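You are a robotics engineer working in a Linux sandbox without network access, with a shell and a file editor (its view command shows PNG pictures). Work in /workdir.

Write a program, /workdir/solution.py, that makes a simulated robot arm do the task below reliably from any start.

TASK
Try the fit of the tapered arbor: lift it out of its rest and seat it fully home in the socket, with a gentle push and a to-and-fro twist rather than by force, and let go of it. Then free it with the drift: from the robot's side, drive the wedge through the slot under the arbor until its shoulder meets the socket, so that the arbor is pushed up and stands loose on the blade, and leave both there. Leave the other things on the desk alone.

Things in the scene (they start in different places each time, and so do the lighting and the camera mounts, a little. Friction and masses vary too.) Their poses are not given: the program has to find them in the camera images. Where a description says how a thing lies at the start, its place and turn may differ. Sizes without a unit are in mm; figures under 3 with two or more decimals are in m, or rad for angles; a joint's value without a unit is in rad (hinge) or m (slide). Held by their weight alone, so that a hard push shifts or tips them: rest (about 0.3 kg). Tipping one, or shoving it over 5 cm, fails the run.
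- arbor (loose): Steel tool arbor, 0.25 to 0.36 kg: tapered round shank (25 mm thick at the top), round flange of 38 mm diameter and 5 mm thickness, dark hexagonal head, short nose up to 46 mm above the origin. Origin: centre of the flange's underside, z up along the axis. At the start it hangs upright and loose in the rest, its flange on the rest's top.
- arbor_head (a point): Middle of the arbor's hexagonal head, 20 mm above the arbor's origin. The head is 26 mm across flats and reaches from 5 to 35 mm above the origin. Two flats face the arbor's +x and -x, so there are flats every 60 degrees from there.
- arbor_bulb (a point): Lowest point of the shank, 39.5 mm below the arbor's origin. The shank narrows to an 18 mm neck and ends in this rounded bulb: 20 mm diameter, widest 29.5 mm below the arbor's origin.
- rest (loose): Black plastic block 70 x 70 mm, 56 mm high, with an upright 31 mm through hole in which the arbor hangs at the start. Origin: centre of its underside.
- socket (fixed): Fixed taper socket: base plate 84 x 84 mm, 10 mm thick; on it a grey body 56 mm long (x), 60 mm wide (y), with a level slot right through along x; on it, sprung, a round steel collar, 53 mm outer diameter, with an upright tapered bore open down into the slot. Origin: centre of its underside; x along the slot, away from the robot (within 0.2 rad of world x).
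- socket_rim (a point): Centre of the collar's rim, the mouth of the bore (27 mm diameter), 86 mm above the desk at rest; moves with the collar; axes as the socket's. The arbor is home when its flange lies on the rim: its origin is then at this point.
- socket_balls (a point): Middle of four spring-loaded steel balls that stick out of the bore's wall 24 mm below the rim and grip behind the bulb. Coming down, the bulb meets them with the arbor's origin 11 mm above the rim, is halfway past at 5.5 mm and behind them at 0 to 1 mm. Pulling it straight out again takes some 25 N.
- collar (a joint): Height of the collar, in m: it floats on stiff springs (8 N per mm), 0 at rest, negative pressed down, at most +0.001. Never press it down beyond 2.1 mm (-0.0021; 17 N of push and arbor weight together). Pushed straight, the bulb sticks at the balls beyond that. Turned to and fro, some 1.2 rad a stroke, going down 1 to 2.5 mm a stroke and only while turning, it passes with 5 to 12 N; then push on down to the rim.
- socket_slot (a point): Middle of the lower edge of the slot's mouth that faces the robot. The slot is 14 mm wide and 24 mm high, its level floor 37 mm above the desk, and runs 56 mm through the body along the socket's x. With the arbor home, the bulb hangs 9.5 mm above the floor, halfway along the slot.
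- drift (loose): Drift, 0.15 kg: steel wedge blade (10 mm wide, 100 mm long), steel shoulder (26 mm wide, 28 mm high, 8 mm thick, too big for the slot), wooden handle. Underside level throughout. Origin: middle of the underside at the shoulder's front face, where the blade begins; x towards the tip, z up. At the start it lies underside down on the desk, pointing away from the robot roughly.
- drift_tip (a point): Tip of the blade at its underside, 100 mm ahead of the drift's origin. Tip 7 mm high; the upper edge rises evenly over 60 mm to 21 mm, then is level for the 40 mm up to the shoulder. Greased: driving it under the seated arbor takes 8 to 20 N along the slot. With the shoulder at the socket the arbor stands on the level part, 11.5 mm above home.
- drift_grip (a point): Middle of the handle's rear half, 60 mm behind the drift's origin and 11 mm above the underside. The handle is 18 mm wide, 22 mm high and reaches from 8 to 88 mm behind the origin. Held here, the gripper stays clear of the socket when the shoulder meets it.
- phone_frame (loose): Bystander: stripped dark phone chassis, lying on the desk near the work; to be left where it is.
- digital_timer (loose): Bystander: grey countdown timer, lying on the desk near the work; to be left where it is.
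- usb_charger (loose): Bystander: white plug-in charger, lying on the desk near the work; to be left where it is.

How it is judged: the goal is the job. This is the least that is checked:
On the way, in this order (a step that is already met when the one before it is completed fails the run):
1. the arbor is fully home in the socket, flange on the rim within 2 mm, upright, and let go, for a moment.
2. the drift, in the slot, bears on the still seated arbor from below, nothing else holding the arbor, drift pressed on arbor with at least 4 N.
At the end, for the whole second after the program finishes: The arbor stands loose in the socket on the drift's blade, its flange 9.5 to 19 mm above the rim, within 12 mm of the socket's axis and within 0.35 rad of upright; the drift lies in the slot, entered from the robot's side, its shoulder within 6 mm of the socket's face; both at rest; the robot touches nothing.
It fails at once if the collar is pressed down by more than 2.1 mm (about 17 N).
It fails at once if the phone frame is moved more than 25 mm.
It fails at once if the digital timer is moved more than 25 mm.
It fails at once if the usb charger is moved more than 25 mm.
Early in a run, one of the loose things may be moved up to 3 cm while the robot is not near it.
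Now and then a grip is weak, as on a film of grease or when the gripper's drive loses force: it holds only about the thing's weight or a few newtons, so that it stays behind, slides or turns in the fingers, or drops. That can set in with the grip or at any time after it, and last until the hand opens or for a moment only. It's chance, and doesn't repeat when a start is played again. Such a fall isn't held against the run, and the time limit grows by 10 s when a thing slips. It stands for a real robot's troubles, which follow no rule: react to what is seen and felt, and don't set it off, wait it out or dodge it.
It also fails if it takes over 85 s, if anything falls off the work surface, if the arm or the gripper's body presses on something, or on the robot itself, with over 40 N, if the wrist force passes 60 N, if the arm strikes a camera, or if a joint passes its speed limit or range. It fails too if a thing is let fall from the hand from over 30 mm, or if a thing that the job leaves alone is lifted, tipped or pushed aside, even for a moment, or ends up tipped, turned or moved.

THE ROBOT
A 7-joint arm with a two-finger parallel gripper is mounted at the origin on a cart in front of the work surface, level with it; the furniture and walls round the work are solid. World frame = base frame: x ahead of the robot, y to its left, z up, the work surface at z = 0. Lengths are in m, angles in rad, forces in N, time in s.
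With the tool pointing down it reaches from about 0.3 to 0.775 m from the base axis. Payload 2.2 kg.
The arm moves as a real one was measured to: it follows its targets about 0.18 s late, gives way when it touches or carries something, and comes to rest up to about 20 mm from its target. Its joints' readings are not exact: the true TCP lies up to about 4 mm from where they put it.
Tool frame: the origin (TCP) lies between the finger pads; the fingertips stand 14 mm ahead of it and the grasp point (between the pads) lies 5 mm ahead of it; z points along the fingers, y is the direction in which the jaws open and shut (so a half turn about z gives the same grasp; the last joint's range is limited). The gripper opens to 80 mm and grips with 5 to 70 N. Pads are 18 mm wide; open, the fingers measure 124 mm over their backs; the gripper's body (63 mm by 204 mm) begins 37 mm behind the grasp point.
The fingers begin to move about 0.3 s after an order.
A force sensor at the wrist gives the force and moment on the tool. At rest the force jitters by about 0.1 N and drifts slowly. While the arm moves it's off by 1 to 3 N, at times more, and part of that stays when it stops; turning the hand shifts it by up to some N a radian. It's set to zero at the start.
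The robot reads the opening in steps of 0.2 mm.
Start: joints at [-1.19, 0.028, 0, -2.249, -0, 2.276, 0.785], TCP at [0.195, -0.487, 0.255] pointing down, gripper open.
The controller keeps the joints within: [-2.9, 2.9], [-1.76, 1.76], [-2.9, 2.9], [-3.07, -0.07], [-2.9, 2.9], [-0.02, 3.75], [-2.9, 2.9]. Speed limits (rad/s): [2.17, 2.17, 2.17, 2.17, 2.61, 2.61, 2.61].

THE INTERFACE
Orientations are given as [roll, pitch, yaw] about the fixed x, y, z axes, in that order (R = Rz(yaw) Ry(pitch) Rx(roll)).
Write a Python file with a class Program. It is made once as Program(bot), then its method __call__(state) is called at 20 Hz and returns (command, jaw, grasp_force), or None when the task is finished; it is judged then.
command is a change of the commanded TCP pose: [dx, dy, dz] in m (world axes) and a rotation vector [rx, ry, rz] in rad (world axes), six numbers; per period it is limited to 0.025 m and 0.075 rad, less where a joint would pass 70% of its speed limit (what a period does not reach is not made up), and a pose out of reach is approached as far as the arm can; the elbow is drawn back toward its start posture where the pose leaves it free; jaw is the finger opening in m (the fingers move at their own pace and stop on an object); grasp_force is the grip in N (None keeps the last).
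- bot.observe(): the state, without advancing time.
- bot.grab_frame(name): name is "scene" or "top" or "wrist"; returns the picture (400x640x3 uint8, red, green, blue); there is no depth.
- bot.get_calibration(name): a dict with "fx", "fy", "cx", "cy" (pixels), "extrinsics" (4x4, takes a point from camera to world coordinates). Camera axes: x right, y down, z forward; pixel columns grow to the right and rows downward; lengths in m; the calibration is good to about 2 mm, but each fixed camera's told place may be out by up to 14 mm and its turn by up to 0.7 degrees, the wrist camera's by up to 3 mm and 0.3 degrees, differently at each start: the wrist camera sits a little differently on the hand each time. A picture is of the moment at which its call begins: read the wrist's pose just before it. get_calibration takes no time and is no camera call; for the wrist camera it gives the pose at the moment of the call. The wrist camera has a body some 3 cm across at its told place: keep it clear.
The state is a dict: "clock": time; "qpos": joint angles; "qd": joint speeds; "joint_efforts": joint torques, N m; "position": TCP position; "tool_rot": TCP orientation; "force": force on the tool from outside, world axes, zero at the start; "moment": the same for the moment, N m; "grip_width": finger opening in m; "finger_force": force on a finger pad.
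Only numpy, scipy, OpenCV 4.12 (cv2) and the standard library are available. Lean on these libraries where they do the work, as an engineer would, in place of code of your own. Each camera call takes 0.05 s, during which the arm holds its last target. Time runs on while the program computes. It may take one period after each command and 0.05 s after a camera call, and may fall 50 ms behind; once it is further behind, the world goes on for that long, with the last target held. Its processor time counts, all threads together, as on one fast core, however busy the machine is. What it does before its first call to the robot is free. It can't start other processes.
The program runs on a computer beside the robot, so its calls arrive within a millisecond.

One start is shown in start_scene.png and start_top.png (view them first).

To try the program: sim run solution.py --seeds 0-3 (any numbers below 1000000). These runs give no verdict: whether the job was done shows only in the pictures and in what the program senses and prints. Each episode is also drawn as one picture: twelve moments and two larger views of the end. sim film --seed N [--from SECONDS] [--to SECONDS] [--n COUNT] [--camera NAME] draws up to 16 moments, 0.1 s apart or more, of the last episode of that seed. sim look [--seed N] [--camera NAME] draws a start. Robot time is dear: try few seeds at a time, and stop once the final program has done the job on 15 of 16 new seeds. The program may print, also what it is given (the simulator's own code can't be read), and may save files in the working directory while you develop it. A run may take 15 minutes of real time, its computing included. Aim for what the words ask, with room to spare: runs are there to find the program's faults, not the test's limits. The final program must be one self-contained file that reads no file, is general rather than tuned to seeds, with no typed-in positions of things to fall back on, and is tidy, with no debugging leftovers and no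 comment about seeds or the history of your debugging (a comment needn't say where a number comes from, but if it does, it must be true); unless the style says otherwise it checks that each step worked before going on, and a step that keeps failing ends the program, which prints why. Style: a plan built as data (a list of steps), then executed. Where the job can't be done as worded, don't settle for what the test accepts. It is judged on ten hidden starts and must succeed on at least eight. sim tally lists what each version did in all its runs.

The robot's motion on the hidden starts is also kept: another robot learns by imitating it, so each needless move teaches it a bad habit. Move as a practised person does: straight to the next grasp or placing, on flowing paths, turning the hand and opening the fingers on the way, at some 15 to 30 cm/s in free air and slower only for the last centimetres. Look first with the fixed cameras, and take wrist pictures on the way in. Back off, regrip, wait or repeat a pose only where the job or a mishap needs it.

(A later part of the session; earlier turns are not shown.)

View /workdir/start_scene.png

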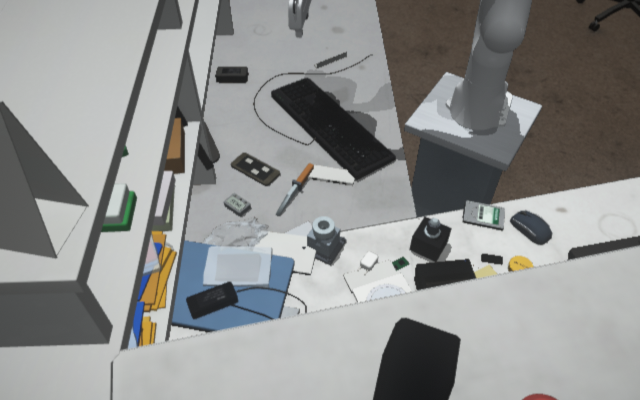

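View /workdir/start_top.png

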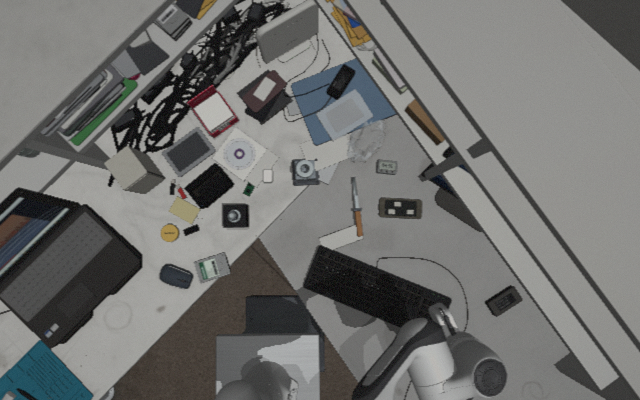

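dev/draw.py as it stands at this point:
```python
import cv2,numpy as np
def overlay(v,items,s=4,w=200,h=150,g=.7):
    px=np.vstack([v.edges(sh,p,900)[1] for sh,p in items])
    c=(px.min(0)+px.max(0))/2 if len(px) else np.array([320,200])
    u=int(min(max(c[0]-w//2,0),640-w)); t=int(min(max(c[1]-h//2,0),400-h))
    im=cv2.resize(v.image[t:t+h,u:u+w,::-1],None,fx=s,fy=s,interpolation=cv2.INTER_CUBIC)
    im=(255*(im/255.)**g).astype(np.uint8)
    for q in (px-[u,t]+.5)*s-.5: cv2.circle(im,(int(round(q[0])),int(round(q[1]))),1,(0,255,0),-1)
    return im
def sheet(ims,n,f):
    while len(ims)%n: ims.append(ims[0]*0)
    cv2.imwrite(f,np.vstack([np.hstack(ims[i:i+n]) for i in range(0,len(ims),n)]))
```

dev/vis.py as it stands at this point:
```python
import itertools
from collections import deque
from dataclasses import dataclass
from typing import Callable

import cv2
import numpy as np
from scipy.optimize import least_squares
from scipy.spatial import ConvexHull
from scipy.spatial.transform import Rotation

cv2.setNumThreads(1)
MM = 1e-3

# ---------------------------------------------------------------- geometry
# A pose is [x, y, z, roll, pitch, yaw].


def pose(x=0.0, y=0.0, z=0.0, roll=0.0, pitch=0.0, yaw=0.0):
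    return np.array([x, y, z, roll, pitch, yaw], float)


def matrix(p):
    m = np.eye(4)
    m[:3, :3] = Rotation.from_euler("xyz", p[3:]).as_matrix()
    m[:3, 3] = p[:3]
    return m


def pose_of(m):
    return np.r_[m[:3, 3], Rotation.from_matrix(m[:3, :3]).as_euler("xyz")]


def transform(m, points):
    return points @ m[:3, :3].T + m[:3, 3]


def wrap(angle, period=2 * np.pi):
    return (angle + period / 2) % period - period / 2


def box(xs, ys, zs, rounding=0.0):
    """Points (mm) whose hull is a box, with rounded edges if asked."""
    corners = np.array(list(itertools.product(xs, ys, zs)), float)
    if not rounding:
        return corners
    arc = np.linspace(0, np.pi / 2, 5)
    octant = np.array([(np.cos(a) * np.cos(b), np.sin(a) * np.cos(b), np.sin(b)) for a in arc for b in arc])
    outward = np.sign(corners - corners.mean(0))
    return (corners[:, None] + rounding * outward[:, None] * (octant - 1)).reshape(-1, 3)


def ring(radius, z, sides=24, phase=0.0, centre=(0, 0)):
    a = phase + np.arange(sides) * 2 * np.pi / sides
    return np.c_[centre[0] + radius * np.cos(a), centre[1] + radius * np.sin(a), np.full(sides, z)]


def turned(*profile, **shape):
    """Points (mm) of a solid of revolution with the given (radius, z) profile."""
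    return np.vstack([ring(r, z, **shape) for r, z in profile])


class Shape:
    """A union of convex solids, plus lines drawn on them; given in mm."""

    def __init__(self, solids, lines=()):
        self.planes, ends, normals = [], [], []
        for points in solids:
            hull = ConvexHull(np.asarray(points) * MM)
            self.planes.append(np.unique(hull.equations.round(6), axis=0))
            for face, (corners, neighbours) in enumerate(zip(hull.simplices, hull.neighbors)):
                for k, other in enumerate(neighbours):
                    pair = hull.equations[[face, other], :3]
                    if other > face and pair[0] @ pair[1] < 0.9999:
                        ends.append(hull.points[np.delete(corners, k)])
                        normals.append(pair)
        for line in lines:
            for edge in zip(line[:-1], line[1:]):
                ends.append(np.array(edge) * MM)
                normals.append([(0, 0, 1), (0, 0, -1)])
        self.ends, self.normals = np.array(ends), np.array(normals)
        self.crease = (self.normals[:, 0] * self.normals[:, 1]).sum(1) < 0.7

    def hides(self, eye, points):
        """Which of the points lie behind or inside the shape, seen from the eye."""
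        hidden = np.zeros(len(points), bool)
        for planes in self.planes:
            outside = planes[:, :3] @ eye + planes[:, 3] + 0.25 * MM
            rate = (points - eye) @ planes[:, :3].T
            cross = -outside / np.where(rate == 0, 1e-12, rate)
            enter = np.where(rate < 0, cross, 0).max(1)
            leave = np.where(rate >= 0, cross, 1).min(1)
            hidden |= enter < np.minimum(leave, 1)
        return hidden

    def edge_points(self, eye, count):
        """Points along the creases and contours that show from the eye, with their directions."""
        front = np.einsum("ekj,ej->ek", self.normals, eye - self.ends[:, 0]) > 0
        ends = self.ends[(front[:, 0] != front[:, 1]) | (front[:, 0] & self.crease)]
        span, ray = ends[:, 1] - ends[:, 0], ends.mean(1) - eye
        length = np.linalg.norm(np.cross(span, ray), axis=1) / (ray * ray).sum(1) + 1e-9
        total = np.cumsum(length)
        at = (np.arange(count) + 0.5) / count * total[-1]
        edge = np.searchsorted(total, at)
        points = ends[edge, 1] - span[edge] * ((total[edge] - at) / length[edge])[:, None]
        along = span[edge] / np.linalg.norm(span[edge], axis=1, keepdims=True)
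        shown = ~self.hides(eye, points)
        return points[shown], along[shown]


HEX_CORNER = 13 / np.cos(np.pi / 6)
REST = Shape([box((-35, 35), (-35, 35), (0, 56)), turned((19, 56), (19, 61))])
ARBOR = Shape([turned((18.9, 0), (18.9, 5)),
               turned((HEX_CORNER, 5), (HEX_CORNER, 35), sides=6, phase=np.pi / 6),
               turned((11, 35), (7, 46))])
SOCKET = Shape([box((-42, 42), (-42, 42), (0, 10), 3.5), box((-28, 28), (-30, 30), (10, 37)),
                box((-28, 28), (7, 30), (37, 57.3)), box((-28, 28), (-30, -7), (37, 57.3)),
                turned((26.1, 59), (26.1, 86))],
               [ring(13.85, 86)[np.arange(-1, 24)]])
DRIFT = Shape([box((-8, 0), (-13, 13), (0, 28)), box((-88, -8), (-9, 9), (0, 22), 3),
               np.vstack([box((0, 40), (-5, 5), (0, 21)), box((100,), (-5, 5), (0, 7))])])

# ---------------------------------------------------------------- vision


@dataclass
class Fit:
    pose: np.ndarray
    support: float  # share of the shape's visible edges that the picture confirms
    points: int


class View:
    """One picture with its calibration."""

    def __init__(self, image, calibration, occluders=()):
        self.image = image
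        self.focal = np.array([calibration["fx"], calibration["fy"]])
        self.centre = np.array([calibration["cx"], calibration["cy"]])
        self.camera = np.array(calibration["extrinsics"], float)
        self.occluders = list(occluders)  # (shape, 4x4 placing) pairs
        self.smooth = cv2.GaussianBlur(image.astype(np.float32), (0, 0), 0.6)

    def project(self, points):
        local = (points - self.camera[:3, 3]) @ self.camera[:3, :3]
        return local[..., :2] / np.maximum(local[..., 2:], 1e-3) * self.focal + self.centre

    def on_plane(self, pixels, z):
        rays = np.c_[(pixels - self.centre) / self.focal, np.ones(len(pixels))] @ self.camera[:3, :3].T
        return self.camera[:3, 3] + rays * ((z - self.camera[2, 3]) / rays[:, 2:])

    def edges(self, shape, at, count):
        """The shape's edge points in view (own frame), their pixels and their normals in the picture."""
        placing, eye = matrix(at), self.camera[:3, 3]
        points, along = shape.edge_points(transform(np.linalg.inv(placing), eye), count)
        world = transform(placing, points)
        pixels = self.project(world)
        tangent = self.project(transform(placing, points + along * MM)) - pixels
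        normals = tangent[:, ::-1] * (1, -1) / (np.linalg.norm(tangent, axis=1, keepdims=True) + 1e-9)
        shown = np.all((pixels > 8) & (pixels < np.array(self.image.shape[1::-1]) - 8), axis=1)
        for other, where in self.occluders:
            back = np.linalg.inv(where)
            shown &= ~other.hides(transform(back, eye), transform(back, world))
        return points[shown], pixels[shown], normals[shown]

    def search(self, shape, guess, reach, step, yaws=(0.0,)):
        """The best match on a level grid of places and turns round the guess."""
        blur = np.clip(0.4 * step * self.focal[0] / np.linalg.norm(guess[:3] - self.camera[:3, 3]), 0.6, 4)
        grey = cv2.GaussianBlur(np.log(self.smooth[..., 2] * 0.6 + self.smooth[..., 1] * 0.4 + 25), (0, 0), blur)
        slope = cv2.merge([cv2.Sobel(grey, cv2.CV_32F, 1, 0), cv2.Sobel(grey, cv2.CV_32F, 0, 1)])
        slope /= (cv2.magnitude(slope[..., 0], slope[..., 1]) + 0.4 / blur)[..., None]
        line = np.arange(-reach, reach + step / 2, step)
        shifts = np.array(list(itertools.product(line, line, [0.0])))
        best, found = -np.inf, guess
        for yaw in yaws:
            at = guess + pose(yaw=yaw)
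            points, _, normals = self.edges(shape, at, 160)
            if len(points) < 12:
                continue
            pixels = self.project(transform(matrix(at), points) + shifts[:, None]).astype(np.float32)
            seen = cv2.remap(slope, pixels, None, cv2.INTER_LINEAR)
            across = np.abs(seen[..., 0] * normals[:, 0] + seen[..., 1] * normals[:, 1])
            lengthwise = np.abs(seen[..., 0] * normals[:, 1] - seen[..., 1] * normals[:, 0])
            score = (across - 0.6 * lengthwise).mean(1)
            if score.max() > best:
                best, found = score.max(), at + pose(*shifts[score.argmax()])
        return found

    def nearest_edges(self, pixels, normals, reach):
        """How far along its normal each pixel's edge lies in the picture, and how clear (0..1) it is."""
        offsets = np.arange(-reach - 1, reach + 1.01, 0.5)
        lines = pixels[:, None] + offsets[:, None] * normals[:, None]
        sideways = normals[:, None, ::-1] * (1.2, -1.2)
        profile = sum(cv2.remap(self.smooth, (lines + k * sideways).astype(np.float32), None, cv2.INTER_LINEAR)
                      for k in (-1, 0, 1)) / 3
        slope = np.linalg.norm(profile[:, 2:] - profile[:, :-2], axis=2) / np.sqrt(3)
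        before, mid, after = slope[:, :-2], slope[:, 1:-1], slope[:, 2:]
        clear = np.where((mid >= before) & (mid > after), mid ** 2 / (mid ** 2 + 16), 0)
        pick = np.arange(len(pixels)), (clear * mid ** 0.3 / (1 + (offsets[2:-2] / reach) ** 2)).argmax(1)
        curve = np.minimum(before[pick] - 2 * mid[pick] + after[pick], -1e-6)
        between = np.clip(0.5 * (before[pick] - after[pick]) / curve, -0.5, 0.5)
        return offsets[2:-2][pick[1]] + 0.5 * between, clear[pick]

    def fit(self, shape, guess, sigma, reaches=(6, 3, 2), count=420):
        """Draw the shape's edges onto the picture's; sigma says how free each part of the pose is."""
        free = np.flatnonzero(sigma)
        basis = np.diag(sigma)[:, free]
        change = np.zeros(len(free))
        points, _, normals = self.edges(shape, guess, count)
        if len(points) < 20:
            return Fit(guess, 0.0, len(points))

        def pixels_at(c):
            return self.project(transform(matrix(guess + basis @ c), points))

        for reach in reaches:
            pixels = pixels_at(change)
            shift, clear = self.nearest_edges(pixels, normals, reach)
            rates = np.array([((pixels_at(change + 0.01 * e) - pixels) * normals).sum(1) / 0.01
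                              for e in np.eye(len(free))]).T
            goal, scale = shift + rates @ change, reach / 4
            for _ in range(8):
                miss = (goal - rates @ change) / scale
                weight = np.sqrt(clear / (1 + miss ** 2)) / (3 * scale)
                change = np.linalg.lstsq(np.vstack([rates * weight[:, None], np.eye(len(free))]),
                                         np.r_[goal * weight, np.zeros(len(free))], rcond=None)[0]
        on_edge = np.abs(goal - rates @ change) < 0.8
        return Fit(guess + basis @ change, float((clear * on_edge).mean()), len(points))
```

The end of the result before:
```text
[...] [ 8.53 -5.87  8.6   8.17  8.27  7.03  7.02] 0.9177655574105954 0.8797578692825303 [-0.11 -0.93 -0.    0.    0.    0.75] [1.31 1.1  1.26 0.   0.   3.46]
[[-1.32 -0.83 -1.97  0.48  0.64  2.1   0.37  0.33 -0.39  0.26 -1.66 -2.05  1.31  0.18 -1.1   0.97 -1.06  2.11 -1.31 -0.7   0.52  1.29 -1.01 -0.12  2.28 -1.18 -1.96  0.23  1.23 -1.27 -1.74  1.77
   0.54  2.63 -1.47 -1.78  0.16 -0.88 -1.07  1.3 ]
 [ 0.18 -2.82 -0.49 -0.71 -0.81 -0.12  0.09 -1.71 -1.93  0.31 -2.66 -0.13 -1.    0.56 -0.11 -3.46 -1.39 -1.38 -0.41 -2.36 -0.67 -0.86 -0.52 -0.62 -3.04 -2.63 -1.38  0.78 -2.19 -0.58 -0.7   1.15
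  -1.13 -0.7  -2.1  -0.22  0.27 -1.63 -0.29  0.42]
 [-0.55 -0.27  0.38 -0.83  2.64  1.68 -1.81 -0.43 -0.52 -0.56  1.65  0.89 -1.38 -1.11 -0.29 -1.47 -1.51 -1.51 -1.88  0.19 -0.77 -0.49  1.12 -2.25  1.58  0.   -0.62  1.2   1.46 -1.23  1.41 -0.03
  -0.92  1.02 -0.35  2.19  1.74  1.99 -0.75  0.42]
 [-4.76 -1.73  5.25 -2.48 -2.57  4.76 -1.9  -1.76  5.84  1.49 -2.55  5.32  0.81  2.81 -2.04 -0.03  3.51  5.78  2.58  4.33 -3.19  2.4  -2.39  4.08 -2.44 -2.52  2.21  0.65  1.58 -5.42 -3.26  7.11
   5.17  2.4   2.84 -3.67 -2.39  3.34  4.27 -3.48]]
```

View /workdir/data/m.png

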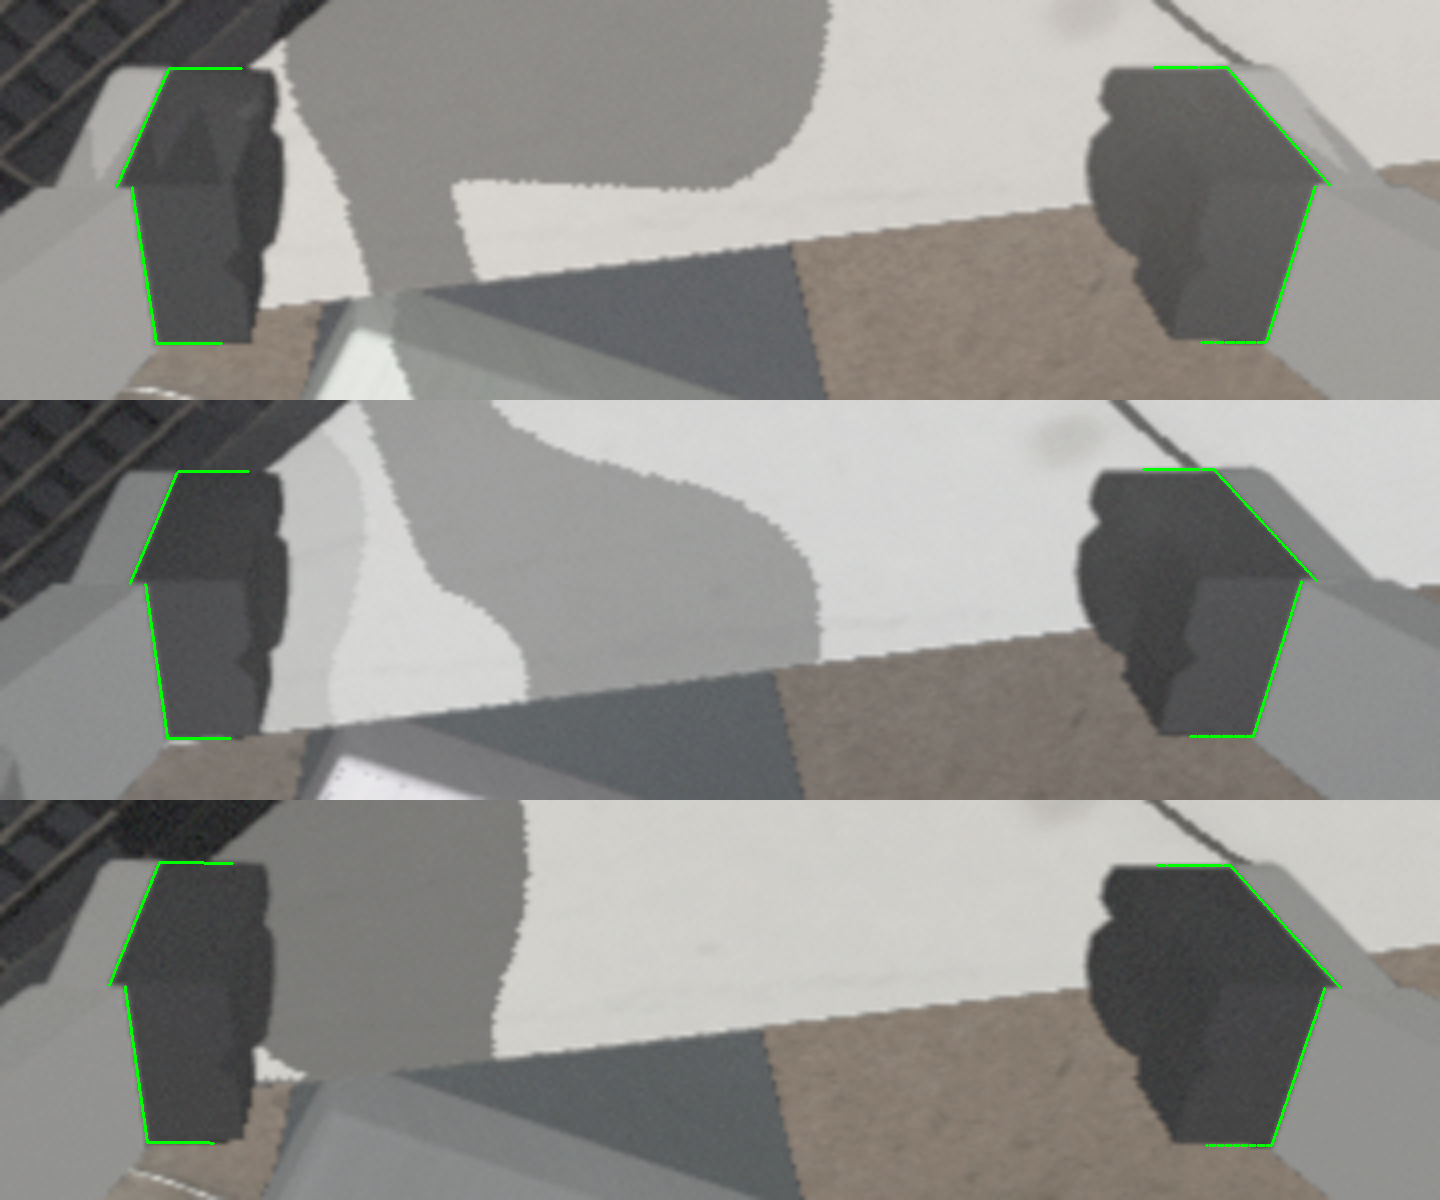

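```bash
cd /workdir; cat >> dev/vis.py <<'E'

    def plan_view(self, z):
        """The work area as seen straight from above at height z, and the place of each of its cells."""
        grid = np.stack(np.meshgrid(np.arange(0.2, 0.88, CELL), np.arange(-0.6, 0.6, CELL), [z], indexing="ij"), -1)
        grid = grid[:, :, 0]
        return cv2.remap(self.smooth, self.project(grid).astype(np.float32), None, cv2.INTER_LINEAR), grid


CELL = 3 * MM
REACH = (0.3, 0.775)


def in_reach(points):
    distance = np.linalg.norm(points[..., :2], axis=-1)
    return (distance > REACH[0]) & (distance < REACH[1])


def bullseyes(view, z, bands, count):
    """Places at height z that best match concentric (inner, outer radius in mm, +1 light or -1 dark) bands."""
    picture, grid = view.plan_view(z)
    grey = np.log(picture.mean(2) + 25)
    radius = np.hypot(*np.mgrid[-22:23, -22:23]) * CELL / MM
    means = []
    for inner, outer, _ in bands:
        band = ((radius >= inner) & (radius <= outer)).astype(np.float32)
        means.append(cv2.filter2D(grey, -1, band / band.sum()))
    score = np.min([bands[k][2] * (means[k] - means[k + 1]) for k in range(len(bands) - 1)], axis=0)
    peaks = (score == cv2.dilate(score, np.ones((11, 11), np.uint8))) & in_reach(grid)
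    return grid[peaks][np.argsort(-score[peaks])[:count]]


def find_block(view, shape, z, bands, yaws):
    fits = []
    for x, y, _ in bullseyes(view, z, bands, 5):
        guess = view.search(shape, pose(x, y), 6 * MM, 3 * MM, yaws)
        fits.append(view.fit(shape, guess, pose(0.01, 0.01, yaw=0.1), (2, 1.5), 200))
    return sorted(fits, key=lambda fit: -fit.support)


def find_socket(view):
    return find_block(view, SOCKET, 0.086, [(0, 11, -1), (16, 24, 1), (30, 38, -1)], (-0.15, 0, 0.15))


def find_rest(view):
    return find_block(view, REST, 0.06, [(0, 17, 1), (24, 33, -1), (54, 62, 1)], np.arange(-3, 3) * np.pi / 12)


def find_drift(view):
    """Poses of the drift suggested by handle-sized patches of wood colour."""
    picture, grid = view.plan_view(0.018)
    red, green, blue = cv2.split(picture)
    wood = (red > 1.22 * green + 4) & (green > 1.08 * blue) & (red > 1.5 * blue + 4) & in_reach(grid)
    count, labels, stats, _ = cv2.connectedComponentsWithStats(wood.astype(np.uint8))
    fits = []
    for label in np.flatnonzero(stats[1:, cv2.CC_STAT_AREA] > 60) + 1:
        cells = grid[labels == label][:, :2]
        spread, axes = np.linalg.eigh(np.cov(cells.T))
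        width, length = np.sqrt(12 * spread)
        if 0.055 < length < 0.11 and width < 0.035:
            for ahead in (axes[:, 1], -axes[:, 1]):
                guess = pose(*(cells.mean(0) + 0.048 * ahead), yaw=np.arctan2(ahead[1], ahead[0]))
                guess = view.search(DRIFT, guess, 8 * MM, 2 * MM, (-0.04, 0, 0.04))
                fits.append(view.fit(DRIFT, guess, pose(0.01, 0.01, yaw=0.1), (3, 2), 300))
    return sorted(fits, key=lambda fit: -fit.support)
E
cat > dev/t4.py <<'E'
import sys,pickle,glob,time; sys.path.insert(0,'dev')
from vis import *; from draw import *
np.set_printoptions(precision=0,suppress=True,linewidth=200)
d=pickle.load(open(sorted(glob.glob('data/start_*'))[0],'rb'))
ims=[]
for s in range(40):
    v=View(cv2.imread('data/t/%d.png'%s)[:,:,::-1],d['top_cal']); t=time.process_time(); o='%2d'%s; it=[]
    for f,sh in ((find_socket,SOCKET),(find_rest,REST),(find_drift,DRIFT)):
        F=f(v); o+=' | %s %s'%(F[0].pose[[0,1,5]]*1e3,' '.join('%.2f'%x.support for x in F[:3])); it.append((sh,F[0].pose))
    print(o,'%.2f'%(time.process_time()-t))
E
python3 dev/t4.py
```

```text
 0 | [ 630. -140. -198.] 0.73 0.32 0.28 | [481. 131.  92.] 0.93 0.37 0.35 | [ 504. -317.  169.] 0.78 0.45 0.20
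 1 | [651. -49. 172.] 0.73 0.34 0.30 | [485.  88. -46.] 0.87 0.29 0.26 | [ 558. -227.  -59.] 0.66 0.41 0.16
 2 | [ 620. -108. -132.] 0.71 0.34 0.32 | [ 474.  132. -221.] 0.83 0.34 0.31 | [ 487. -259.  317.] 0.73 0.42 0.16
 3 | [ 638. -144.    4.] 0.67 0.27 0.26 | [ 487.   77. -214.] 0.93 0.29 0.25 | [ 510. -297.  285.] 0.81 0.43 0.16
 4 | [ 617.  -49. -164.] 0.81 0.33 0.31 | [ 442.  135. -191.] 0.96 0.60 0.35 | [ 509. -269.  114.] 0.84 0.41 0.15
 5 | [633. -47. -69.] 0.57 0.32 0.29 | [ 451.  101. -272.] 0.86 0.35 0.26 | [ 476. -337. -302.] 0.65 0.37 0.15
 6 | [625. -90. -52.] 0.69 0.34 0.28 | [ 491.  142. -150.] 0.91 0.29 0.28 | [ 492. -345.   48.] 0.78 0.36 0.15
 7 | [ 658.  -51. -115.] 0.75 0.30 0.28 | [487. 140. 194.] 0.89 0.32 0.27 | [ 487. -334.  -37.] 0.71 0.46 0.15
 8 | [580. -18. 125.] 0.70 0.30 0.26 | [439. 109. -71.] 0.93 0.70 0.34 | [ 497. -268.   29.] 0.78 0.38 0.14
 9 | [ 640. -198.   97.] 0.57 0.30 0.24 | [482.  66. 213.] 0.76 0.34 0.29 | [ 497. -329. -183.] 0.76 0.45 0.15
10 | [ 635.  -56. -135.] 0.61 0.27 0.26 | [459. 136. 208.] 0.76 0.32 0.29 | [ 551. -234.  185.] 0.59 0.38 0.14
11 | [ 589. -114. -199.] 0.62 0.30 0.29 | [ 440.  132. -252.] 0.80 0.60 0.34 | [ 486. -222.  -44.] 0.70 0.49 0.15
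12 | [ 640.  -47. -172.] 0.67 0.34 0.24 | [ 495.   76. -257.] 0.86 0.47 0.36 | [ 513. -251.  289.] 0.80 0.41 0.15
13 | [668. -63. -98.] 0.79 0.29 0.29 | [ 483.  136. -292.] 0.86 0.61 0.34 | [ 506. -299.  278.] 0.77 0.47 0.15
14 | [609. -83. 140.] 0.77 0.35 0.30 | [439. 137. 119.] 0.94 0.38 0.38 | [ 524. -278.  160.] 0.73 0.45 0.14
15 | [ 660.  -68. -162.] 0.70 0.34 0.27 | [ 497.   60. -109.] 0.90 0.52 0.33 | [ 536. -266.  499.] 0.77 0.36 0.15
16 | [650. -80. -49.] 0.61 0.29 0.28 | [495.  77. 194.] 0.76 0.63 0.36 | [ 498. -258.  515.] 0.73 0.42 0.14
17 | [ 650. -127.  -69.] 0.69 0.29 0.27 | [467. 103.  62.] 0.85 0.56 0.30 | [ 537. -279. -142.] 0.77 0.32 0.15
18 | [ 618.  -69. -176.] 0.61 0.32 0.30 | [482. 106.  34.] 0.91 0.32 0.26 | [ 509. -229. -130.] 0.79 0.46 0.15
19 | [ 634.  -42. -164.] 0.53 0.30 0.28 | [474. 124.   9.] 0.86 0.62 0.41 | [ 525. -246.   42.] 0.76 0.40 0.14
20 | [615. -75.  14.] 0.69 0.42 0.28 | [463.  84. 283.] 0.72 0.31 0.27 | [ 500. -273.   76.] 0.71 0.32 0.14
21 | [ 618.  -61. -196.] 0.64 0.32 0.30 | [ 465.  175. -263.] 0.87 0.28 0.26 | [ 459. -234.  293.] 0.72 0.36 0.14
22 | [ 597. -189.   34.] 0.58 0.31 0.30 | [453.  93. 173.] 0.93 0.35 0.26 | [ 505. -277. -152.] 0.79 0.41 0.14
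23 | [ 642.  -52. -209.] 0.61 0.30 0.28 | [ 492.  169. -209.] 0.83 0.45 0.35 | [ 477. -231.  199.] 0.69 0.36 0.14
24 | [ 614. -124.  -11.] 0.77 0.29 0.23 | [ 469.   95. -266.] 0.93 0.33 0.27 | [ 516. -320. -171.] 0.73 0.44 0.14
25 | [ 637. -135. -101.] 0.65 0.29 0.27 | [487.  96. 119.] 0.71 0.34 0.32 | [ 517. -259. -169.] 0.65 0.35 0.15
26 | [ 591. -121.   62.] 0.74 0.37 0.23 | [ 447.  114. -209.] 0.91 0.38 0.32 | [ 496. -265. -190.] 0.79 0.44 0.14
27 | [ 647. -103. -158.] 0.63 0.32 0.31 | [ 504.  147. -224.] 0.93 0.33 0.29 | [ 500. -292. -138.] 0.64 0.36 0.15
28 | [ 638.  -17. -174.] 0.70 0.33 0.28 | [450. 119. 267.] 0.90 0.52 0.33 | [ 514. -223.   70.] 0.79 0.37 0.14
29 | [ 589.  -87. -124.] 0.68 0.36 0.24 | [442.  64. -70.] 0.85 0.35 0.28 | [ 496. -246. -492.] 0.84 0.45 0.14
30 | [ 638. -141.    9.] 0.63 0.34 0.31 | [ 508.  103. -290.] 0.84 0.49 0.28 | [ 542. -240.   65.] 0.61 0.33 0.14
31 | [626. -98. -36.] 0.64 0.32 0.31 | [ 463.  109. -206.] 0.90 0.34 0.30 | [ 487. -328. -133.] 0.75 0.40 0.15
32 | [ 603.  -93. -100.] 0.70 0.32 0.25 | [468. 145.  84.] 0.88 0.33 0.27 | [ 490. -273.  145.] 0.79 0.42 0.15
33 | [ 598.  -89. -115.] 0.76 0.32 0.28 | [448.  86.   3.] 0.88 0.39 0.35 | [ 462. -250.  280.] 0.75 0.40 0.15
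34 | [615. -36.  75.] 0.72 0.32 0.29 | [473. 144. 247.] 0.89 0.60 0.37 | [ 506. -341.  202.] 0.69 0.41 0.15
35 | [ 580. -194.  147.] 0.79 0.40 0.27 | [421. -37. 232.] 0.81 0.37 0.32 | [ 472. -279. -632.] 0.77 0.41 0.15
36 | [579. -87. -71.] 0.71 0.36 0.32 | [441. 125. 205.] 0.91 0.65 0.49 | [ 496. -270. -497.] 0.79 0.41 0.14
37 | [621. -72.  55.] 0.75 0.31 0.25 | [ 458.  106. -281.] 0.93 0.32 0.25 | [ 509. -265. -486.] 0.77 0.43 0.15
38 | [593. -81.  36.] 0.70 0.34 0.31 | [451. 105. -23.] 0.91 0.58 0.37 | [ 501. -253.  -66.] 0.80 0.43 0.14
39 | [635. -91. -77.] 0.77 0.31 0.27 | [ 480.  128. -163.] 0.97 0.33 0.28 | [ 518. -289.  146.] 0.80 0.42 0.15
```

```bash
cd /workdir; python3 - <<'E'
s=open('dev/vis.py').read()
s=s.replace("sides=6, phase=np.pi / 6)","sides=6)")
s=s.replace('''# ---------------------------------------------------------------- vision
''','''FINGER = Shape([np.vstack([box((-9, 9), (0, 12), (-9, 12)), box((-11, 11), (8, 28), (22, 45))])])


def pad_outlines(width):
    """The borders of the dark finger pads that face the wrist camera, in the hand's frame."""
    borders = [[(8.5, 1.5, -3.6), (8.5, 8.2, -3.6), (8.5, 8.3, 10.9)],
               [(8.5, 7, 10.9), (-8.5, 7, 10.9), (-8.5, 1.5, 10.9)]]
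    return Shape([], [(np.array(line) + (0, width / MM / 2, 0)) * (1, side, 1)
                      for line in borders for side in (-1, 1)])


# ---------------------------------------------------------------- vision
''')
s=s.replace('''    def project(self''','''    def in_frame(self, frame):
        """The same picture, with poses given in another frame (4x4)."""
        other, back = copy.copy(self), np.linalg.inv(frame)
        other.camera = back @ self.camera
        other.occluders = [(shape, back @ where) for shape, where in self.occluders]
        return other

    def project(self''').replace("import itertools","import copy\nimport itertools")
open('dev/vis.py','w').write(s)
E
cat > dev/ctl.py <<'E'


# ---------------------------------------------------------------- motion
# The hand's frame has its origin at the grasp point, z up the fingers and x towards the wrist camera.

PERIOD = 0.05
TCP_TO_HAND = matrix(pose(z=0.005, roll=np.pi))
TURN_RATE = 1.3
SMOOTHING = np.convolve(np.ones(5), np.ones(4)) / 20
ARM_LAG = np.array([0, 0, 0.2, 0.3, 0.25, 0.15, 0.1])
GAIN = np.array([0.8, 0.8, 0.8, 0.5, 0.5, 0.3])
TRIM_RATE = np.array([4.0, 4.0, 4.0, 3.0, 3.0, 2.0])
TRIM_LIMIT = np.array([0.05, 0.05, 0.03, 0.12, 0.12, 0.12])


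class Arm:
    """Makes the hand follow `aim` on a smoothed path, trimming out the arm's friction and sag."""

    def __init__(self, state):
        self.sense(state)
        self.aim = self.hand.copy()
        self.aims = deque([self.aim.copy()] * len(SMOOTHING), len(SMOOTHING))
        self.path = deque([self.aim.copy()] * len(ARM_LAG), len(ARM_LAG))
        self.commanded = matrix(self.hand) @ np.linalg.inv(TCP_TO_HAND)
        self.trim = np.zeros(6)
        self.jaw, self.grip = 0.08, 70.0

    def sense(self, state):
        self.clock = state["clock"]
        self.hand = pose_of(matrix(np.r_[state["position"], state["tool_rot"]]) @ TCP_TO_HAND)
        self.force = np.array(state["force"])
        self.width = state["grip_width"]

    def head_for(self, goal, speed, turn_rate=TURN_RATE):
        """Move the aim one period towards the goal; True once it is there."""
        way = goal - self.aim
        periods = max(np.linalg.norm(way[:3]) / speed, np.linalg.norm(way[3:]) / turn_rate) / PERIOD
        self.aim = self.aim + way / max(periods, 1)
        return periods <= 1

    def advance(self):
        self.aims.appendleft(self.aim.copy())
        self.path.appendleft(SMOOTHING @ np.array(self.aims))

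    def command(self):
        error = ARM_LAG @ np.array(self.path) - self.hand
        self.trim = np.clip(self.trim + TRIM_RATE * PERIOD * error, -TRIM_LIMIT, TRIM_LIMIT)
        target = matrix(self.path[0] + GAIN * error + self.trim) @ np.linalg.inv(TCP_TO_HAND)
        shift = target[:3, 3] - self.commanded[:3, 3]
        turn = Rotation.from_matrix(target[:3, :3] @ self.commanded[:3, :3].T).as_rotvec()
        shift *= 0.02 / max(np.linalg.norm(shift), 0.02)
        turn *= 0.074 / max(np.linalg.norm(turn), 0.074)
        self.commanded[:3, 3] += shift
        self.commanded[:3, :3] = Rotation.from_rotvec(turn).as_matrix() @ self.commanded[:3, :3]
        return np.r_[shift, turn], self.jaw, self.grip


# ---------------------------------------------------------------- the job

RIM = 0.086
REST_TOP = 0.056
FAST, BRISK, SLOW = 0.28, 0.15, 0.06
ARBOR_GRASP = pose(z=0.020)
DRIFT_GRASP = pose(x=-0.045, z=0.016, pitch=-0.52)
STANDING = pose(0.01, 0.01, 0.004, 0.006, 0.006, 0.1)


def compose(a, b):
    return pose_of(matrix(a) @ matrix(b))


def inverse(p):
    return pose_of(np.linalg.inv(matrix(p)))


def level(p):
    return p * (1, 1, 1, 0, 0, 1)


class Setback(Exception):
    """A step did not work."""


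class Program:
    def __init__(self, bot):
        self.bot = bot
        self.arm = Arm(bot.observe())
        self.mount = np.eye(4)
        self.held = None
        self.last_picture = -1.0
        self.run = self.execute()

    def __call__(self, state):
        periods = min(max(round((state["clock"] - self.arm.clock) / PERIOD), 1), 2)
        self.arm.sense(state)
        for self.catching_up in range(periods - 1, -1, -1):
            if next(self.run, "end") == "end":
                return None
            self.arm.advance()
        return self.arm.command()

    def execute(self):
        for step in (self.survey, self.take_arbor, self.carry_arbor, self.seat_arbor, self.take_drift,
                     self.carry_drift, self.drive_drift, self.withdraw):
            try:
                yield from step()
            except Setback as why:
                print(why)
                return
            print("%.2f" % self.arm.clock, step.__name__)

    # ---- seeing

    def fixed_view(self, name):
        return View(self.bot.grab_frame(name), self.bot.get_calibration(name))

    def wrist_view(self):
        state = self.bot.observe()
        calibration = self.bot.get_calibration("wrist")
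        view = View(self.bot.grab_frame("wrist"), calibration)
        view.hand = matrix(np.r_[state["position"], state["tool_rot"]]) @ TCP_TO_HAND
        view.camera = view.camera @ self.mount
        view.occluders = [(FINGER, view.hand @ matrix(pose(y=side * state["grip_width"] / 2, yaw=(1 - side) * np.pi / 2)))
                          for side in (-1, 1)]
        self.last_picture = state["clock"]
        return view

    def may_look(self, point, every=0.25, margin=50):
        if self.catching_up or self.arm.clock < self.last_picture + every:
            return False
        c = self.bot.get_calibration("wrist")
        x, y, z = transform(np.linalg.inv(c["extrinsics"]), point)
        return z > 0 and abs(x) * c["fx"] / z < c["cx"] - margin and abs(y) * c["fy"] / z < c["cy"] - margin

    def note(self, *a):
        pass

    def calibrate_mount(self):
        view = self.wrist_view()
        view.occluders = []
        view = view.in_frame(view.hand)
        pads = pad_outlines(self.arm.width)
        fit = max((view.fit(pads, view.search(pads, pose(z=z), 5 * MM, MM), pose(0.003, 0.003, 0.003, yaw=0.003),
                            (5, 3, 2, 2), 160) for z in (-2 * MM, 0, 2 * MM)), key=lambda f: f.support)
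        self.note("pads", fit)
        if fit.support > 0.6:
            self.mount = np.linalg.inv(view.camera) @ np.linalg.inv(matrix(fit.pose)) @ view.camera

    def track(self, view, shape, guess, reach, yaws, name):
        if reach:
            guess = view.search(shape, guess, reach, max(reach / 15, 1.5 * MM), yaws)
            guess = view.fit(shape, guess, level(STANDING)).pose
        fit = view.fit(shape, level(guess), STANDING, (5, 3, 2, 2))
        self.note(name, fit, view, shape)
        return fit

    # ---- moving

    def travel(self, legs, watch=None):
        for goal, speed in legs:
            while True:
                if watch:
                    watch()
                there = self.arm.head_for(goal(), speed)
                yield
                if there:
                    break

    def settle(self, goal, within, watch=None, patience=1.5):
        end = self.arm.clock + patience
        while self.arm.clock < end:
            off = self.arm.hand - goal()
            if np.linalg.norm(off[:3]) + 0.05 * np.linalg.norm(off[3:]) < within:
                return
            if watch:
                watch()
            self.arm.head_for(goal(), SLOW)
            yield

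    def pause(self, seconds):
        for _ in range(round(seconds / PERIOD)):
            yield

    def close_on(self, width):
        self.arm.jaw = 0.0
        end, last = self.arm.clock + 1.5, deque([1.0] * 3, 3)
        while self.arm.clock < end and not (self.arm.width < width + 5 * MM and np.ptp(last) < 0.3 * MM):
            last.append(self.arm.width)
            yield
        if abs(self.arm.width - width) > 2 * MM:
            raise Setback(f"the fingers closed to {self.arm.width / MM:.1f} mm")

    def open_to(self, width):
        start, end = self.arm.width, self.arm.clock + 1
        self.arm.jaw = width
        while self.arm.clock < end and self.arm.width < min(start + 4 * MM, width - MM):
            yield
        self.held = None

    # ---- steps

    def survey(self):
        top = self.fixed_view("top")
        self.calibrate_mount()
        self.socket, self.rest, self.drift = (find(top)[0].pose for find in (find_socket, find_rest, find_drift))
        print(self.socket, self.rest, self.drift)
        self.arbor = pose(*self.rest[:2], REST_TOP)
        yield

    def take_arbor(self):
        arm, seen = self.arm, []

        def watch():
            if np.linalg.norm(arm.hand[:2] - self.arbor[:2]) > 0.25 or not self.may_look(self.arbor[:3]):
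                return
            view = self.wrist_view()
            if not seen:
                fit = self.track(view, REST, self.rest, 0.06, np.arange(-2, 3) * 0.2, "rest")
                if fit.support < 0.45:
                    return
                self.rest = level(fit.pose)
                self.arbor = pose(*self.rest[:2], self.rest[2] + REST_TOP)
            fit = self.track(view, ARBOR, self.arbor, 6 * MM, np.arange(-4, 4) * np.pi / 24, "arbor")
            if fit.support > 0.4:
                self.arbor = level(fit.pose)
                self.arbor[5] = arm.aim[5] + wrap(self.arbor[5] - arm.aim[5], np.pi / 3) if seen else wrap(self.arbor[5] + 0.1, np.pi / 3) - 0.1
                seen.append(fit)

        def grasp(above=0.0):
            return compose(self.arbor, ARBOR_GRASP) + pose(z=above)

        arm.jaw = 0.05
        yield from self.travel([(lambda: grasp(0.07), FAST)], watch)
        end = arm.clock + 1.5
        while not seen:
            if arm.clock > end:
                raise Setback("the wrist camera does not find the arbor")
            watch()
            yield
        yield from self.travel([(lambda: grasp(0.015), 0.1), (grasp, SLOW)], watch)
        yield from self.settle(grasp, 3 * MM, watch)
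        yield from self.close_on(0.026)
        self.held = compose(inverse(arm.hand), self.arbor) * (1, 0, 1, 0, 1, 0)

    def see_held(self, view, shape, sigma):
        fit = view.in_frame(view.hand).fit(shape, self.held, sigma, (8, 4, 2, 2))
        self.note("held", fit, view.in_frame(view.hand), shape)
        if fit.support > 0.35:
            self.held = fit.pose
        view.occluders.append((shape, view.hand @ matrix(self.held)))

    def arbor_at(self, gap, yaw):
        return compose(pose(*self.socket[:2], self.socket[2] + RIM + gap, yaw=yaw), inverse(self.held))

    def gap(self):
        return compose(self.arm.hand, self.held)[2] - self.socket[2] - RIM

    def carry_arbor(self):
        arm, seen = self.arm, []
        start = arm.aim.copy()
        self.twist = 0.6 if start[5] > 0 else -0.6

        def watch():
            if abs(arm.width - 0.026) > 4 * MM:
                raise Setback("the arbor slipped out")
            if arm.hand[2] < start[2] + 0.04 or not self.may_look(self.socket[:3] + (0, 0, 0.06)):
                return
            view = self.wrist_view()
            self.see_held(view, ARBOR, pose(0.003, 0.001, 0.003, 0.003, 0.03, 0.02))
            fit = self.track(view, SOCKET, self.socket, 6 * MM if seen else 0.04, (0,) if seen else (-0.06, 0, 0.06), "socket")
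            if fit.support > 0.35:
                self.socket = level(fit.pose)
                seen.append(fit)

        hover = lambda: self.arbor_at(0.052, self.twist)
        yield from self.travel([(lambda: start + pose(z=0.02), 0.1), (lambda: start + pose(z=0.07), BRISK),
                                (lambda: hover() + pose(z=0.012), 0.22), (hover, SLOW)], watch)
        yield from self.settle(hover, 3 * MM, watch)
        if not seen:
            raise Setback("the wrist camera does not find the socket")
        self.free_force = arm.force.copy()
        goal = lambda: self.arbor_at(0.013, self.twist)
        yield from self.travel([(goal, 0.05)], watch)
        yield from self.settle(goal, 2 * MM)

    def seat_arbor(self):
        arm = self.arm
        weight = 3.0
        zero = arm.force[2] + weight
        zero = arm.force[2]
        depth, yaw = 0.012, self.twist
        for stroke in range(12):
            self.twist = -self.twist
            for k in range(20):
                yaw += np.clip(self.twist - yaw, -0.07, 0.07)
                push = arm.force[2] - zero
                if push < 10 and abs(arm.hand[5]) < 0.5:
                    depth -= 0.15 * MM
                if push > 11:
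                    arm.trim[2] += (push - 11) * 0.5 * MM
                    depth = max(depth, self.gap() - 0.5 * MM)
                arm.aim = self.arbor_at(depth, yaw)
                if k == 5 and not self.catching_up:
                    view = self.wrist_view()
                    held = self.held.copy()
                    self.see_held(view, ARBOR, pose(0.003, 0.001, 0.003, 0.003, 0.03, 0.02))
                    self.held = held
                    self.track(view, SOCKET, self.socket, 0, (0,), "socket")
                yield
            print("stroke", stroke, "gap %.1f" % (self.gap() / MM), "depth %.1f" % (depth / MM), "push %.1f" % push)
            if self.gap() < 0.5 * MM or (self.gap() < 2 * MM and push > 9):
                break
        end = arm.clock + 2
        while arm.clock < end and arm.force[2] - zero < 8:
            depth -= 0.15 * MM
            arm.aim = self.arbor_at(depth, yaw)
            yield
        print("home gap %.1f" % (self.gap() / MM))
        arm.aim[2] = arm.hand[2] + 0.5 * MM
        self.arbor = compose(arm.hand, self.held)
        yield from self.open_to(0.045)
        view = self.wrist_view()
        self.track(view, ARBOR, self.arbor, 0, (0,), "arbor")
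        view.occluders.append((ARBOR, matrix(self.arbor)))
        self.track(view, SOCKET, self.socket, 0, (0,), "socket")

    def take_drift(self):
        arm, seen = self.arm, []
        start = arm.aim.copy()

        def watch():
            if not self.may_look(compose(self.drift, pose(x=-0.03))[:3], margin=70):
                return
            view = self.wrist_view()
            if not seen:
                fits = find_drift(view)
                if not fits or fits[0].support < 0.35:
                    return
                self.drift = fits[0].pose
            fit = self.track(view, DRIFT, self.drift, 6 * MM, (0,), "drift")
            if fit.support > 0.35:
                self.drift = level(fit.pose)
                seen.append(fit)

        def grasp(above=0.0):
            return compose(self.drift, DRIFT_GRASP) + pose(z=above)

        yield from self.travel([(lambda: start + pose(z=0.06), BRISK)])
        arm.jaw = 0.04
        up = arm.aim.copy()

        def clear():
            p = up + 0.35 * (grasp() - up)
            p[2] = up[2]
            return p
        yield from self.travel([(clear, FAST), (lambda: grasp(0.06), FAST)], watch)
        end = arm.clock + 1.5
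        while not seen:
            if arm.clock > end:
                raise Setback("the wrist camera does not find the drift")
            watch()
            yield
        yield from self.travel([(lambda: grasp(0.015), 0.1), (grasp, SLOW)], watch)
        yield from self.settle(grasp, 3 * MM, watch)
        yield from self.close_on(0.018)
        self.held = compose(inverse(arm.hand), self.drift) * (1, 0, 1, 0, 1, 0)

    def drift_at(self, inside, side=0.0, above=0.0):
        """The hand's pose that puts the drift's tip so far inside the slot's mouth."""
        return compose(compose(self.socket, pose(inside - 0.128, side, 0.037 + above)), inverse(self.held))

    def inside(self):
        return compose(inverse(self.socket), compose(self.arm.hand, self.held))[0] + 0.128

    def carry_drift(self):
        arm = self.arm
        start = arm.aim.copy()
        side = np.sign(compose(inverse(self.socket), self.drift)[1])

        def watch():
            if abs(arm.width - 0.018) > 4 * MM:
                raise Setback("the drift slipped out")
            if arm.hand[2] < start[2] + 0.02 or not self.may_look(compose(self.socket, pose(x=-0.04))[:3], margin=15):
                return
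            view = self.wrist_view()
            self.see_held(view, DRIFT, pose(0.003, 0.001, 0.002, 0.003, 0.03, 0.01))
            fit = self.track(view, SOCKET, self.socket, 9 * MM, (0,), "socket")
            if fit.support > 0.25 and fit.points > 60:
                self.socket = level(fit.pose)

        mouth = lambda: self.drift_at(-0.012, above=0.004)
        yield from self.travel([(lambda: start + pose(z=0.035), BRISK),
                                (lambda: self.drift_at(-0.03, side * 0.06, 0.045), 0.22),
                                (lambda: self.drift_at(-0.018, 0, 0.03), BRISK), (mouth, 0.08)], watch)
        yield from self.settle(mouth, 1.5 * MM, watch)

    def drive_drift(self):
        arm = self.arm
        zero = arm.force.copy()
        along = matrix(self.socket)[:3, 0]
        inside, end = -0.012, arm.clock + 8
        while arm.clock < end:
            push = -(arm.force - zero) @ along
            if self.inside() < 0.01 and push > 8:
                raise Setback("the tip missed the slot")
            if push > 35 or (self.inside() > 0.096 and push > 12):
                break
            if inside < self.inside() + 0.02:
                inside = min(inside + 0.035 * PERIOD, 0.105)
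            arm.aim = self.drift_at(inside, above=np.interp(inside, (0.005, 0.025), (0.004, 0)))
            if self.may_look(arm.hand[:3], 0.5, 0):
                view = self.wrist_view()
                held = self.held.copy()
                self.see_held(view, DRIFT, pose(0.003, 0.001, 0.002, 0.003, 0.03, 0.01))
                self.held = held
                self.track(view, SOCKET, self.socket, 0, (0,), "socket")
            yield
        print("inside %.1f push %.1f" % (self.inside() / MM, push))
        arm.aim = self.drift_at(self.inside() - 2 * MM)
        yield from self.pause(0.3)

    def withdraw(self):
        yield from self.open_to(0.04)
        away = compose(self.arm.aim, pose(z=0.06))
        yield from self.travel([(lambda: away, BRISK)])
        yield from self.settle(lambda: away, 5 * MM)
        self.wrist_view()
E
cat > dev/tail.py <<'E'


import pickle as _pk, time as _tm, traceback as _tb
np.set_printoptions(precision=1, suppress=True, linewidth=200)
_Base = Program
class _Bot:
    def __init__(s, bot): s.bot = bot; s.pics = []
    def observe(s): return s.bot.observe()
    def get_calibration(s, n): return s.bot.get_calibration(n)
    def grab_frame(s, n):
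        st = s.bot.observe(); c = s.bot.get_calibration(n); im = s.bot.grab_frame(n)
        s.pics.append((n, st, c, im)); return im
_fit = View.fit
_fits = []
def _logged(s, shape, guess, sigma, *a, **k):
    f = _fit(s, shape, guess, sigma, *a, **k)
    name = next((n for n, v in globals().items() if v is shape), 'pads')
    _fits.append((len(_P.bot.pics) - 1, name, f.pose, f.support, f.points, s.camera.copy(), np.array(sigma)))
    return f
View.fit = _logged
class Program(_Base):
    def __init__(s, bot):
        global _P
        _P = s; s.log = []; _fits.clear()
        super().__init__(_Bot(bot))
    def dump(s):
        _pk.dump((s.log, s.bot.pics, _fits, s.mount), open('/workdir/data/run_%d.pkl' % s.tag, 'wb'))
    def __call__(s, st):
        if not s.log:
            s.tag = int(_tm.time() * 1000)
        try: c = super().__call__(st)
        except Exception: print(_tb.format_exc()); c = None
        a = s.arm
        s.log.append(dict(st, hand=a.hand.copy(), aim=a.aim.copy(), exp=ARM_LAG @ np.array(a.path), trim=a.trim.copy(), jaw=a.jaw, cmd=pose_of(a.commanded @ TCP_TO_HAND)))
        if c is None or st['clock'] > 84 and not hasattr(s, 'd'):
            s.d = 1; s.dump(); print('log', s.tag)
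        return c
E
cat > dev/show.py <<'E'
import sys,pickle,glob; sys.path.insert(0,'/workdir/dev')
import numpy as np
np.set_printoptions(precision=1,suppress=True,linewidth=220,formatter={'float':lambda x:'%6.1f'%x})
def load(k=-1):
    return pickle.load(open(sorted(glob.glob('/workdir/data/run_*'))[k] if abs(k)<1000 else '/workdir/data/run_%d.pkl'%k,'rb'))
if __name__=='__main__':
    log,pics,fits,mount=load(int(sys.argv[1])); t0,t1,n=float(sys.argv[2]),float(sys.argv[3]),int(sys.argv[4])
    if n:
      for l in [l for l in log if t0<=l['clock']<=t1][::n]:
        print('%5.2f'%l['clock'],l['hand'][[0,1,2,5]]*1e3,'e',(l['hand']-l['exp'])*1e3,'tr',l['trim'][:3]*1e3,'F',l['force'],'M%5.2f'%l['moment'][2],'w%.1f'%(l['grip_width']*1e3))
    else:
      for j,(i,name,p,sup,pts,cam,sg) in enumerate(fits):
        if t0<=pics[i][1]['clock']<=t1 and (j+1==len(fits) or fits[j+1][:2]!=(i,name)): print(i,'%5.2f'%pics[i][1]['clock'],'%-7s'%name,p*1e3,'%.2f'%sup,pts,pics[i][1]['position']*1e3)
E
cat dev/vis.py dev/ctl.py dev/tail.py > dev/dbg.py; sim run dev/dbg.py --seeds 1; python3 dev/show.py -1 0 99 0
```

```text
seed 1: stopped at 3.92 s: the force at the wrist passed 60 N (3.92 s, 0.22 s of it while the program computed)
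  peaks (forces smoothed over 0.04 s; joint_speed as a share of its limit): {'wrist_N': 60.4, 'joint_speed': 0.62}
  printed:
    [ 0.7 -0.   0.   0.   0.   0.2] [ 0.5  0.1  0.   0.   0.  -0. ] [ 0.6 -0.2  0.   0.   0.  -0.1]
    0.31 survey
seed 1 drawn, picture: /workdir/pics/film_4_1.png
1 run
Traceback (most recent call last):
  File "/workdir/dev/show.py", line 7, in <module>
    log,pics,fits,mount=load(int(sys.argv[1])); t0,t1,n=float(sys.argv[2]),float(sys.argv[3]),int(sys.argv[4])
                        ~~~~^^^^^^^^^^^^^^^^^^
  File "/workdir/dev/show.py", line 5, in load
    return pickle.load(open(sorted(glob.glob('/workdir/data/run_*'))[k] if abs(k)<1000 else '/workdir/data/run_%d.pkl'%k,'rb'))
                            ~~~~~~~~~~~~~~~~~~~~~~~~~~~~~~~~~~~~~~~~^^^
IndexError: list index out of range
```

View /workdir/pics/film_4_1.png

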